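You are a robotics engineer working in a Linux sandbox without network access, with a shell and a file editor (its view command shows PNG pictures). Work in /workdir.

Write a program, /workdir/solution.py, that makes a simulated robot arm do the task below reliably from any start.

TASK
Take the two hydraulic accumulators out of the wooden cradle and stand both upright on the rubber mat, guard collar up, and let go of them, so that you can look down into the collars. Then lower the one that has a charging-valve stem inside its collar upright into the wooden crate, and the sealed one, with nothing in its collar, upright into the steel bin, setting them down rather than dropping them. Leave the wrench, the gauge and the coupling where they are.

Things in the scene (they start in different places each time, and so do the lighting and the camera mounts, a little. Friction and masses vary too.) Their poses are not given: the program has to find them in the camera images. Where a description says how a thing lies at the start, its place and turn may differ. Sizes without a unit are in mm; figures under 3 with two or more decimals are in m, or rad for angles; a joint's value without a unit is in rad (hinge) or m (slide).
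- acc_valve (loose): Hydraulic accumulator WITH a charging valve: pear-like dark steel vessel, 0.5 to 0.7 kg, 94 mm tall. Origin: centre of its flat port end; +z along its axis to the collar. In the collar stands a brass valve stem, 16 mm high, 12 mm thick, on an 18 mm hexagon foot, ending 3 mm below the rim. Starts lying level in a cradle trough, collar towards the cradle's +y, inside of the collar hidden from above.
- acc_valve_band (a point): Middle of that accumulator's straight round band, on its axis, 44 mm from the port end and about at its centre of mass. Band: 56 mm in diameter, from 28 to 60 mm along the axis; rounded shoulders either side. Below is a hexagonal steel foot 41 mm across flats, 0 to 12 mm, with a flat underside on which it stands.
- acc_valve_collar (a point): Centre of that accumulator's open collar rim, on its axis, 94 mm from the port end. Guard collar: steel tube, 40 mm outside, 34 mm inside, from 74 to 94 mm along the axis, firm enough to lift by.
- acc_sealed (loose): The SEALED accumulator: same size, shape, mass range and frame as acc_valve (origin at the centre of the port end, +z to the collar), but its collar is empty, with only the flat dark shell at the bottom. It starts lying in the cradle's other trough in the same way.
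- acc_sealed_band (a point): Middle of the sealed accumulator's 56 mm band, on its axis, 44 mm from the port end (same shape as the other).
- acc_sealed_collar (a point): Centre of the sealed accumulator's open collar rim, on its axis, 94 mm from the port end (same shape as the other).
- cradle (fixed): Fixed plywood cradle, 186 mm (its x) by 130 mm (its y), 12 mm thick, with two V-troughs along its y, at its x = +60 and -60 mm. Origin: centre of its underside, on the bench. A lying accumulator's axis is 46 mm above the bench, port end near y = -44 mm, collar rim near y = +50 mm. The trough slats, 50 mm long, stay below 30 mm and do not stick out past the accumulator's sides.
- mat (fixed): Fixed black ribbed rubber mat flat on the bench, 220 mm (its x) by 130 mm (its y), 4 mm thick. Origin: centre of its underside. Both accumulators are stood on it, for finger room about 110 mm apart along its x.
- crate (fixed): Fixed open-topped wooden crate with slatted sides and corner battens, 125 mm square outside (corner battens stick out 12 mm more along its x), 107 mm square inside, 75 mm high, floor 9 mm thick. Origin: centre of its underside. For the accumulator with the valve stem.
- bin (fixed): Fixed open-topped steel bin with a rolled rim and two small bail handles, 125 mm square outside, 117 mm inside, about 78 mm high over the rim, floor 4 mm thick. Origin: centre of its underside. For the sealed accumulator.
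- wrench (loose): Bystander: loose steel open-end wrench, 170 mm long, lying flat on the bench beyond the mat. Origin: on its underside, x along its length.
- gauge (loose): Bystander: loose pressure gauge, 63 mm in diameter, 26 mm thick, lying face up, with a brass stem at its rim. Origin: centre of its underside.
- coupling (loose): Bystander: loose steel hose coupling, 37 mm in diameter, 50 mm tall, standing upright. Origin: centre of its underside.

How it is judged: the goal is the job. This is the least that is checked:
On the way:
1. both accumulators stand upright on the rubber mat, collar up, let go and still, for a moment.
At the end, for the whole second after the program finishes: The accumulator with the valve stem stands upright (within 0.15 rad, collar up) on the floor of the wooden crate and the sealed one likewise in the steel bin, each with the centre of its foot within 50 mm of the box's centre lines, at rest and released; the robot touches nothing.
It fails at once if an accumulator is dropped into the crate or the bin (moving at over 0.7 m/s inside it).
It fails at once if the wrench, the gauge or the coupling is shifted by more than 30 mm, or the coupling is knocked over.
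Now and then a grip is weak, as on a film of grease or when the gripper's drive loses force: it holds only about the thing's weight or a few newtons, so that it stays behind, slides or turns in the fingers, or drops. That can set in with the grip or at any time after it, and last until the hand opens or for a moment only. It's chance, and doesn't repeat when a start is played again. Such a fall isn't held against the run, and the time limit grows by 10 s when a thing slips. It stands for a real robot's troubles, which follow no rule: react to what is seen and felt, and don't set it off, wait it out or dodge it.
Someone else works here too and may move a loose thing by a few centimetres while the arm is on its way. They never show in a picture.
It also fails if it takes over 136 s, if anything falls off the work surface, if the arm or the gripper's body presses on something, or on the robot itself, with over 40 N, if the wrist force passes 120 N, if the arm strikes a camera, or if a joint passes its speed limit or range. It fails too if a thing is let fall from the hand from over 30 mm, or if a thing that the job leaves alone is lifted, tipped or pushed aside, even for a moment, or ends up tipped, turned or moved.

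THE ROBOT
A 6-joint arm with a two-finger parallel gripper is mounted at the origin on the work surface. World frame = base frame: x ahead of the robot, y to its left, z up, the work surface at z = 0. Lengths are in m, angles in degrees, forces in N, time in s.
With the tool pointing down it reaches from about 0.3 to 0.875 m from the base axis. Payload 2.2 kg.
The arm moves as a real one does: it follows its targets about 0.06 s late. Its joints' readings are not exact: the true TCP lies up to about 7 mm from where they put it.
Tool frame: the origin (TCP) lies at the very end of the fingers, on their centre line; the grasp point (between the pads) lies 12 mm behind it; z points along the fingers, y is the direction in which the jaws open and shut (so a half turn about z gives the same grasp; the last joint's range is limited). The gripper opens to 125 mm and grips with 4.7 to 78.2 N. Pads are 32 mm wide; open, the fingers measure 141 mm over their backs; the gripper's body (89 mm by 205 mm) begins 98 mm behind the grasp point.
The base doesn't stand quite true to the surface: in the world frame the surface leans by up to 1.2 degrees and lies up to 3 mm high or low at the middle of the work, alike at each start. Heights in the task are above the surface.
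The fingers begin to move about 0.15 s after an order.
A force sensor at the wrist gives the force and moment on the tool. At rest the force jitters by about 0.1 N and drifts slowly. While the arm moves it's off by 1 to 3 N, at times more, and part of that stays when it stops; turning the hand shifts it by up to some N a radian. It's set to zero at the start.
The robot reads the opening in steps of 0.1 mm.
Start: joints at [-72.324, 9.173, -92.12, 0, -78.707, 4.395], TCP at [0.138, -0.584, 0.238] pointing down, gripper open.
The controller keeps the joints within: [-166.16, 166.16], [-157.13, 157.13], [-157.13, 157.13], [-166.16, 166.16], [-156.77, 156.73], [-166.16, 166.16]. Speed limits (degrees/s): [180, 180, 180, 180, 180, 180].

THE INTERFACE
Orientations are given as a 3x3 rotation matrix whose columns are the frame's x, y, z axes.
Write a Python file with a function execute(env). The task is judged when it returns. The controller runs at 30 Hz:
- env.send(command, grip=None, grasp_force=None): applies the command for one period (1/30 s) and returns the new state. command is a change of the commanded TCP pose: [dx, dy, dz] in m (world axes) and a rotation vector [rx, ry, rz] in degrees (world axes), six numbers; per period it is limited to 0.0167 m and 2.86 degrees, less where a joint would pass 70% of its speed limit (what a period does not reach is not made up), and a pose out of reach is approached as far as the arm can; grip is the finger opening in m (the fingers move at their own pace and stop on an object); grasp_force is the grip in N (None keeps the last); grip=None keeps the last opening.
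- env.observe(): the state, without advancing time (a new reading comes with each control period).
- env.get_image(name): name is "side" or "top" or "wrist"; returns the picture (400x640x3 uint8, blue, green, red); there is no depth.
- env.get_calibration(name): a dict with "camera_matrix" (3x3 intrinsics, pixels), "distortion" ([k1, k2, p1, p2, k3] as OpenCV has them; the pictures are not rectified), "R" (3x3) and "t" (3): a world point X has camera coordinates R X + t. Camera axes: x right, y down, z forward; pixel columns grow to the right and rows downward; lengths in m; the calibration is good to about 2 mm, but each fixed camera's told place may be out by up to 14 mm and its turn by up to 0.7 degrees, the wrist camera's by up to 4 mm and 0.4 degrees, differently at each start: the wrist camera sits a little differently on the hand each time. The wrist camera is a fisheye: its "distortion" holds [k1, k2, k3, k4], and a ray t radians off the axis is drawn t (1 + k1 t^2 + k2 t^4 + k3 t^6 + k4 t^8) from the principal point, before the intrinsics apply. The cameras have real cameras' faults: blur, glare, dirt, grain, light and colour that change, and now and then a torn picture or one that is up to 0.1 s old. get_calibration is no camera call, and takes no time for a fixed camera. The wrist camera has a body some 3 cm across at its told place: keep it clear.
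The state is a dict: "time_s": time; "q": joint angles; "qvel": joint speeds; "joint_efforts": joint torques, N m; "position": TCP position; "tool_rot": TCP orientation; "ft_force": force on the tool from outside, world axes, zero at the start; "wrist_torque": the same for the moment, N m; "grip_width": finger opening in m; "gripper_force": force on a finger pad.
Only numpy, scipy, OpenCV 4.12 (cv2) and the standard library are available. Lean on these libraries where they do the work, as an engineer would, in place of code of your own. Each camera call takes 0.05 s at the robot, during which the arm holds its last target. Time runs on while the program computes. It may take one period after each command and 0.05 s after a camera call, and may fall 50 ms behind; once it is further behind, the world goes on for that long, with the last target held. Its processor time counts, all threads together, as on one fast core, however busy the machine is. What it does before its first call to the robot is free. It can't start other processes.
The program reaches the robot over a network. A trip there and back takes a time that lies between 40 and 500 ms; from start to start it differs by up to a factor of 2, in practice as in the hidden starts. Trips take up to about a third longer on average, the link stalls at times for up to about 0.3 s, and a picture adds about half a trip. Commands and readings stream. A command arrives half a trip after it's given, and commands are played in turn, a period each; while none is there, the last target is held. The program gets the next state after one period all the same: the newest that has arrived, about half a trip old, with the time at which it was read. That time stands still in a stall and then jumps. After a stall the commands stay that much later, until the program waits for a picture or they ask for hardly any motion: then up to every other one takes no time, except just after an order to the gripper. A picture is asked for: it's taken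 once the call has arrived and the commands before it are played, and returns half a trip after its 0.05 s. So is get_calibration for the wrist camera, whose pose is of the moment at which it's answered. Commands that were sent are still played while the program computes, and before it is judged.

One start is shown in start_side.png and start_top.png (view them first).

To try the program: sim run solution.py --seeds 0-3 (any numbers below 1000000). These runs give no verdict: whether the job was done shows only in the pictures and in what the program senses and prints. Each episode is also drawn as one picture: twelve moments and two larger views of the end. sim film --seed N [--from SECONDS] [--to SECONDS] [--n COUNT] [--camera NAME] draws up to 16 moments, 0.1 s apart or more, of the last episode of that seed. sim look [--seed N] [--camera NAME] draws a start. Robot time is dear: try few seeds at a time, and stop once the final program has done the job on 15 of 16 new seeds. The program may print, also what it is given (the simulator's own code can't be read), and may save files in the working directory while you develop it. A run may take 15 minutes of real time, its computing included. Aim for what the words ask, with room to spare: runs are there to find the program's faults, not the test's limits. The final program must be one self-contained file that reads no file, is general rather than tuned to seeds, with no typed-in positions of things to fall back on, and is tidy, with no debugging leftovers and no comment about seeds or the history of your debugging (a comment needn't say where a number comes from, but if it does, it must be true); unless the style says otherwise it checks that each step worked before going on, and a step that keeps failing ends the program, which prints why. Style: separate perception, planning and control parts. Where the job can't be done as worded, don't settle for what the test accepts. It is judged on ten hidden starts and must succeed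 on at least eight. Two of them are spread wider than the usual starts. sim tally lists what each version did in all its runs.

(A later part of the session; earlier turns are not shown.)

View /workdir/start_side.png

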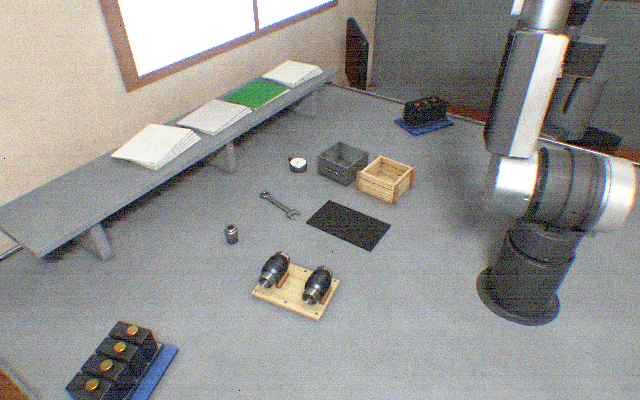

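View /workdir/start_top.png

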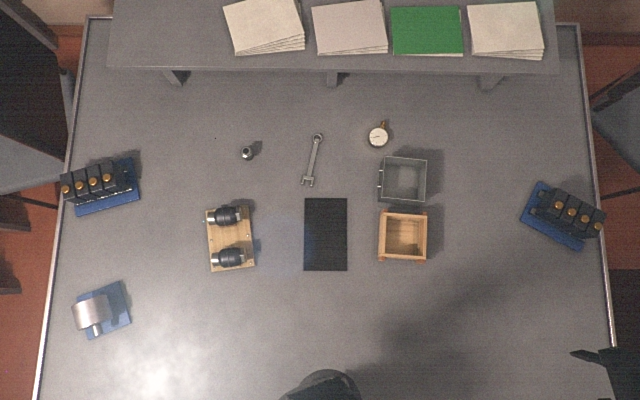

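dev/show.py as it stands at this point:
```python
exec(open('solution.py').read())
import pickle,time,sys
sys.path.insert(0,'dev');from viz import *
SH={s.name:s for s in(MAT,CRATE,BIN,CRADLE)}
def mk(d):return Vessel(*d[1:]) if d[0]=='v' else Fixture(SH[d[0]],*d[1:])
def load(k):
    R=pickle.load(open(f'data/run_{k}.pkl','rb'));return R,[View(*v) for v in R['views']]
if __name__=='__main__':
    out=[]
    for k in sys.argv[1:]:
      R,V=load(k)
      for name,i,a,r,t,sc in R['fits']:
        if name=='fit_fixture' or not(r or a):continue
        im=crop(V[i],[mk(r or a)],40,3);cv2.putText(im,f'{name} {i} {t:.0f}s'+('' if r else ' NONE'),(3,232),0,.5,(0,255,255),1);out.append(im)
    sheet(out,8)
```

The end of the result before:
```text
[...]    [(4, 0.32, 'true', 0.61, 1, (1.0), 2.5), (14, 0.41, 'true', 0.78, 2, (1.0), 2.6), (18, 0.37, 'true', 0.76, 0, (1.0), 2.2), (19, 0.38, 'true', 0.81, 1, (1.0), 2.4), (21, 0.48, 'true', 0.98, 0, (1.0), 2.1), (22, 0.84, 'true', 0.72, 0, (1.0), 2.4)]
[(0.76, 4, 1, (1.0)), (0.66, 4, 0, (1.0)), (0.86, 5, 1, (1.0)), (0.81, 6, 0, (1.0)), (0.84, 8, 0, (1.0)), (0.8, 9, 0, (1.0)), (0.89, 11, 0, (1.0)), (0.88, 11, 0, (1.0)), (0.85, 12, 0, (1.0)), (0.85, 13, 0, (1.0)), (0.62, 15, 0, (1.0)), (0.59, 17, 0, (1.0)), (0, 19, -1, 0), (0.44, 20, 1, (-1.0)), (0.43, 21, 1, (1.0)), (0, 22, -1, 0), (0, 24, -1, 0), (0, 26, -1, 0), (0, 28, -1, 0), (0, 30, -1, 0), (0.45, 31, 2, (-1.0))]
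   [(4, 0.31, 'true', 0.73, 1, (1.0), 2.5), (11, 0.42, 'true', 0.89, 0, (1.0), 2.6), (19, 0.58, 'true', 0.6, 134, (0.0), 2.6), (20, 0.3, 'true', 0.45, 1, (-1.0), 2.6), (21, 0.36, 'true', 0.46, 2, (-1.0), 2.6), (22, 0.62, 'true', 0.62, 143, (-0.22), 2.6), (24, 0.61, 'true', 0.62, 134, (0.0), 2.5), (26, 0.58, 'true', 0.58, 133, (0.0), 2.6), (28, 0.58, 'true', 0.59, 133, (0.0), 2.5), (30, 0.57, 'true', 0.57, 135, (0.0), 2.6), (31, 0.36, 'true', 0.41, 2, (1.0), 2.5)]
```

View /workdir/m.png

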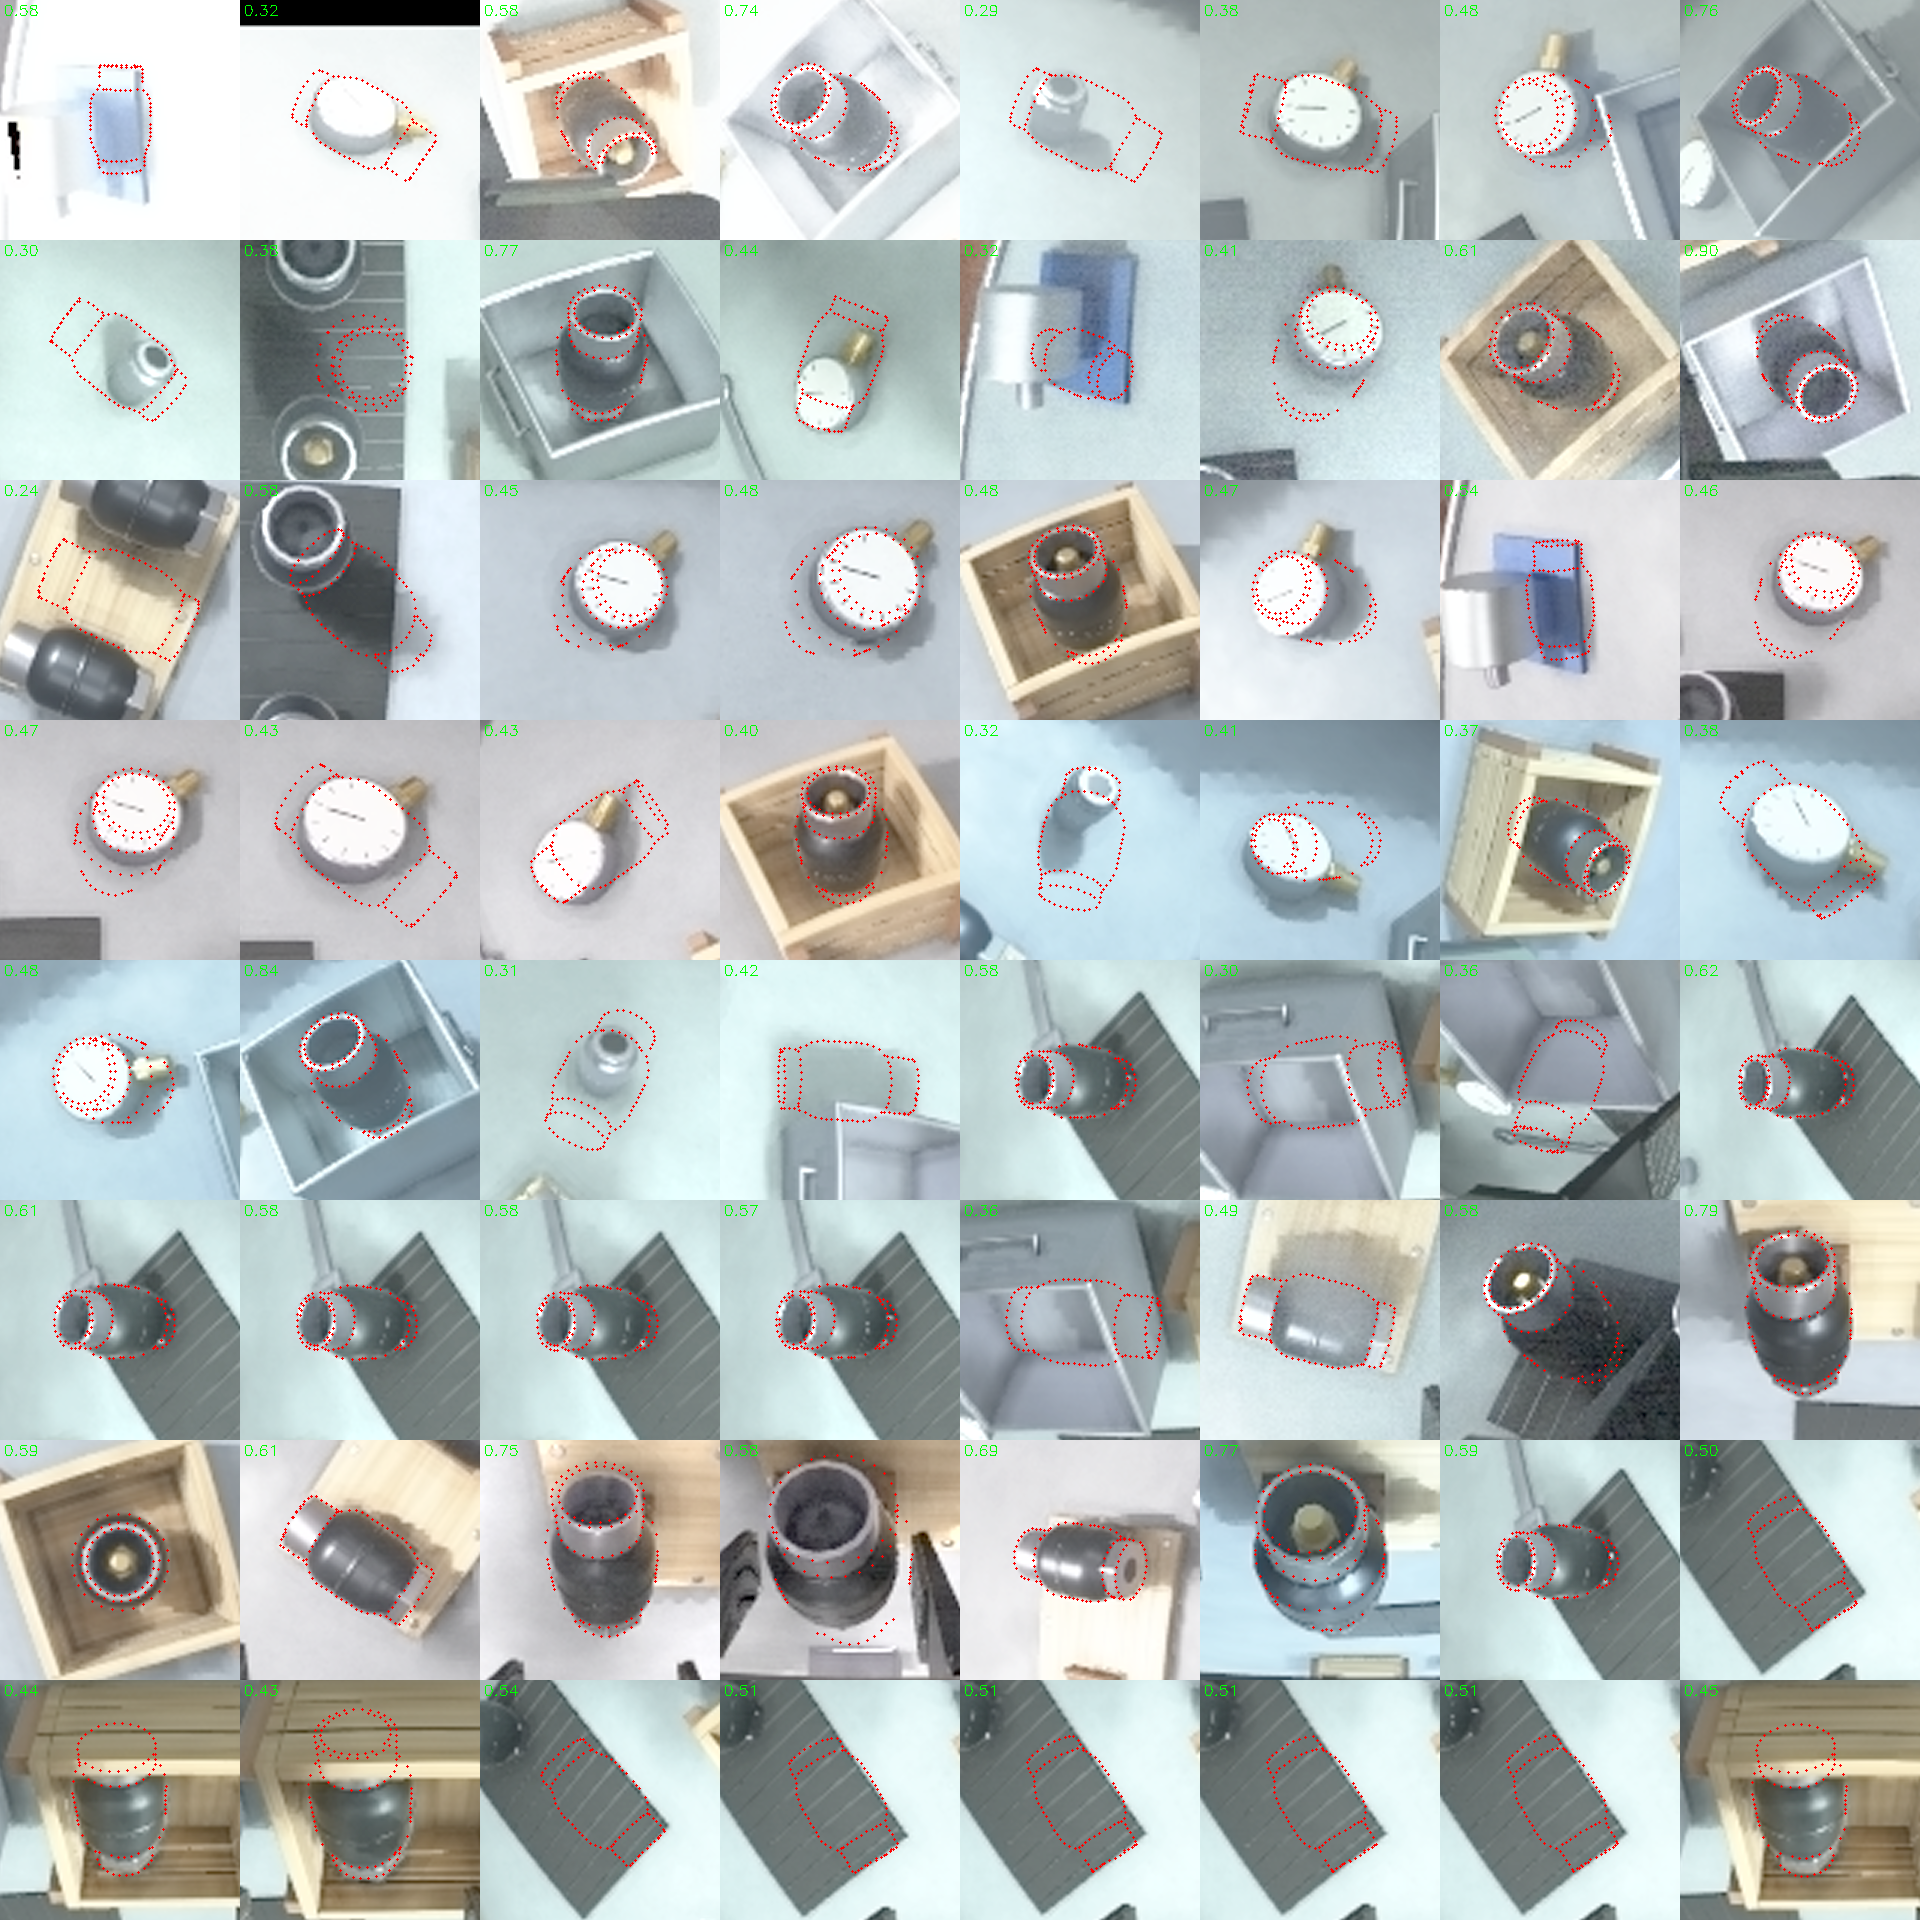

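```bash
cd /workdir; cat > dev/t9.py <<'E'
import sys;sys.path.insert(0,'dev')
from show import *
np.set_printoptions(precision=4,suppress=True,linewidth=160)
R,V=load(sys.argv[1]);out=[]
for name,i,a,r,t,sc in R['fits']:
    if int(sys.argv[2])<=i<=int(sys.argv[3]):
        print(name,i,a and a[1],r, sc and sc[2][1])
        if r:out.append(crop(V[i],[mk(r)],66,3))
sheet(out,5)
E
python3 dev/t9.py 232004 3 9
```

View /workdir/m.png

```text
fit_fixture 3 [ 0.625  -0.0112 -0.0068] ('mat', array([ 0.6251, -0.0113, -0.0071]), np.float64(-0.01350840707167434), 1.2078004564557756) None
fit_fixture 3 [ 0.6208 -0.2385 -0.0031] ('crate', array([ 0.6209, -0.2385, -0.0042]), np.float64(0.024162507235848313), 0.6856955779842072) None
fit_fixture 3 [ 0.5253  0.3285 -0.0001] ('cradle', array([0.5258, 0.3264, 0.0031]), np.float64(3.103296223613256), 0.6505051392775315) None
fit_fixture 3 [ 0.4198 -0.1748 -0.0069] ('bin', array([ 0.4198, -0.1748, -0.0068]), np.float64(0.05243441277908194), 0.7475434816800631) None
fit_fixture 4 [0.5258 0.3264 0.0031] ('cradle', array([0.5291, 0.3302, 0.0058]), np.float64(3.0863097865347293), 0.5723120371500651) None
fit_fixture 4 [0.5291 0.3302 0.0058] ('cradle', array([ 0.5277,  0.3336, -0.0109]), np.float64(3.093925258975341), 0.6865682601928711) None
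track 4 [0.4692 0.3335 0.0518] ('v', array([0.468 , 0.34  , 0.0373]), array([ 0.0235,  0.9942, -0.1046]), 0.6327662314138105) [0.5291 0.3302 0.0058]
track 4 [0.589  0.3268 0.0518] ('v', array([0.5861, 0.3296, 0.0414]), array([0.0317, 0.9995, 0.    ]), 0.6123284440699631) [0.5291 0.3302 0.0058]
fit_fixture 5 [0.5291 0.3302 0.0058] ('cradle', array([0.5279, 0.3408, 0.0032]), np.float64(6.1650242905662065), 0.5440874639547096) None
track 5 [0.468  0.34   0.0373] ('v', array([0.4662, 0.3298, 0.0318]), array([ 0.0537,  0.9931, -0.1046]), 0.7884227046260127) [0.5291 0.3302 0.0058]
track 6 [0.4662 0.3298 0.0318] ('v', array([0.4677, 0.3368, 0.0363]), array([ 0.0639,  0.9976, -0.0283]), 0.8031734496124031) [0.5291 0.3302 0.0058]
track 7 [0.5861 0.3296 0.0414] ('v', array([0.5849, 0.3329, 0.0348]), array([0.0434, 0.9991, 0.    ]), 0.6158930685667865) [0.5291 0.3302 0.0058]
search 7 None ('v', array([0.6401, 0.1918, 0.0205]), array([0.0489, 0.9988, 0.    ]), 0.5705784388950893) [0.5291 0.3302 0.0058]
track 8 [0.6401 0.1918 0.0205] ('v', array([0.6405, 0.1875, 0.0193]), array([0.0594, 0.9982, 0.    ]), 0.7683273880570023) [0.5291 0.3302 0.0058]
track 9 [0.6405 0.1875 0.0193] ('v', array([0.6404, 0.185 , 0.0194]), array([0.0674, 0.9977, 0.    ]), 0.7507009724624284) [0.5291 0.3302 0.0058]
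```

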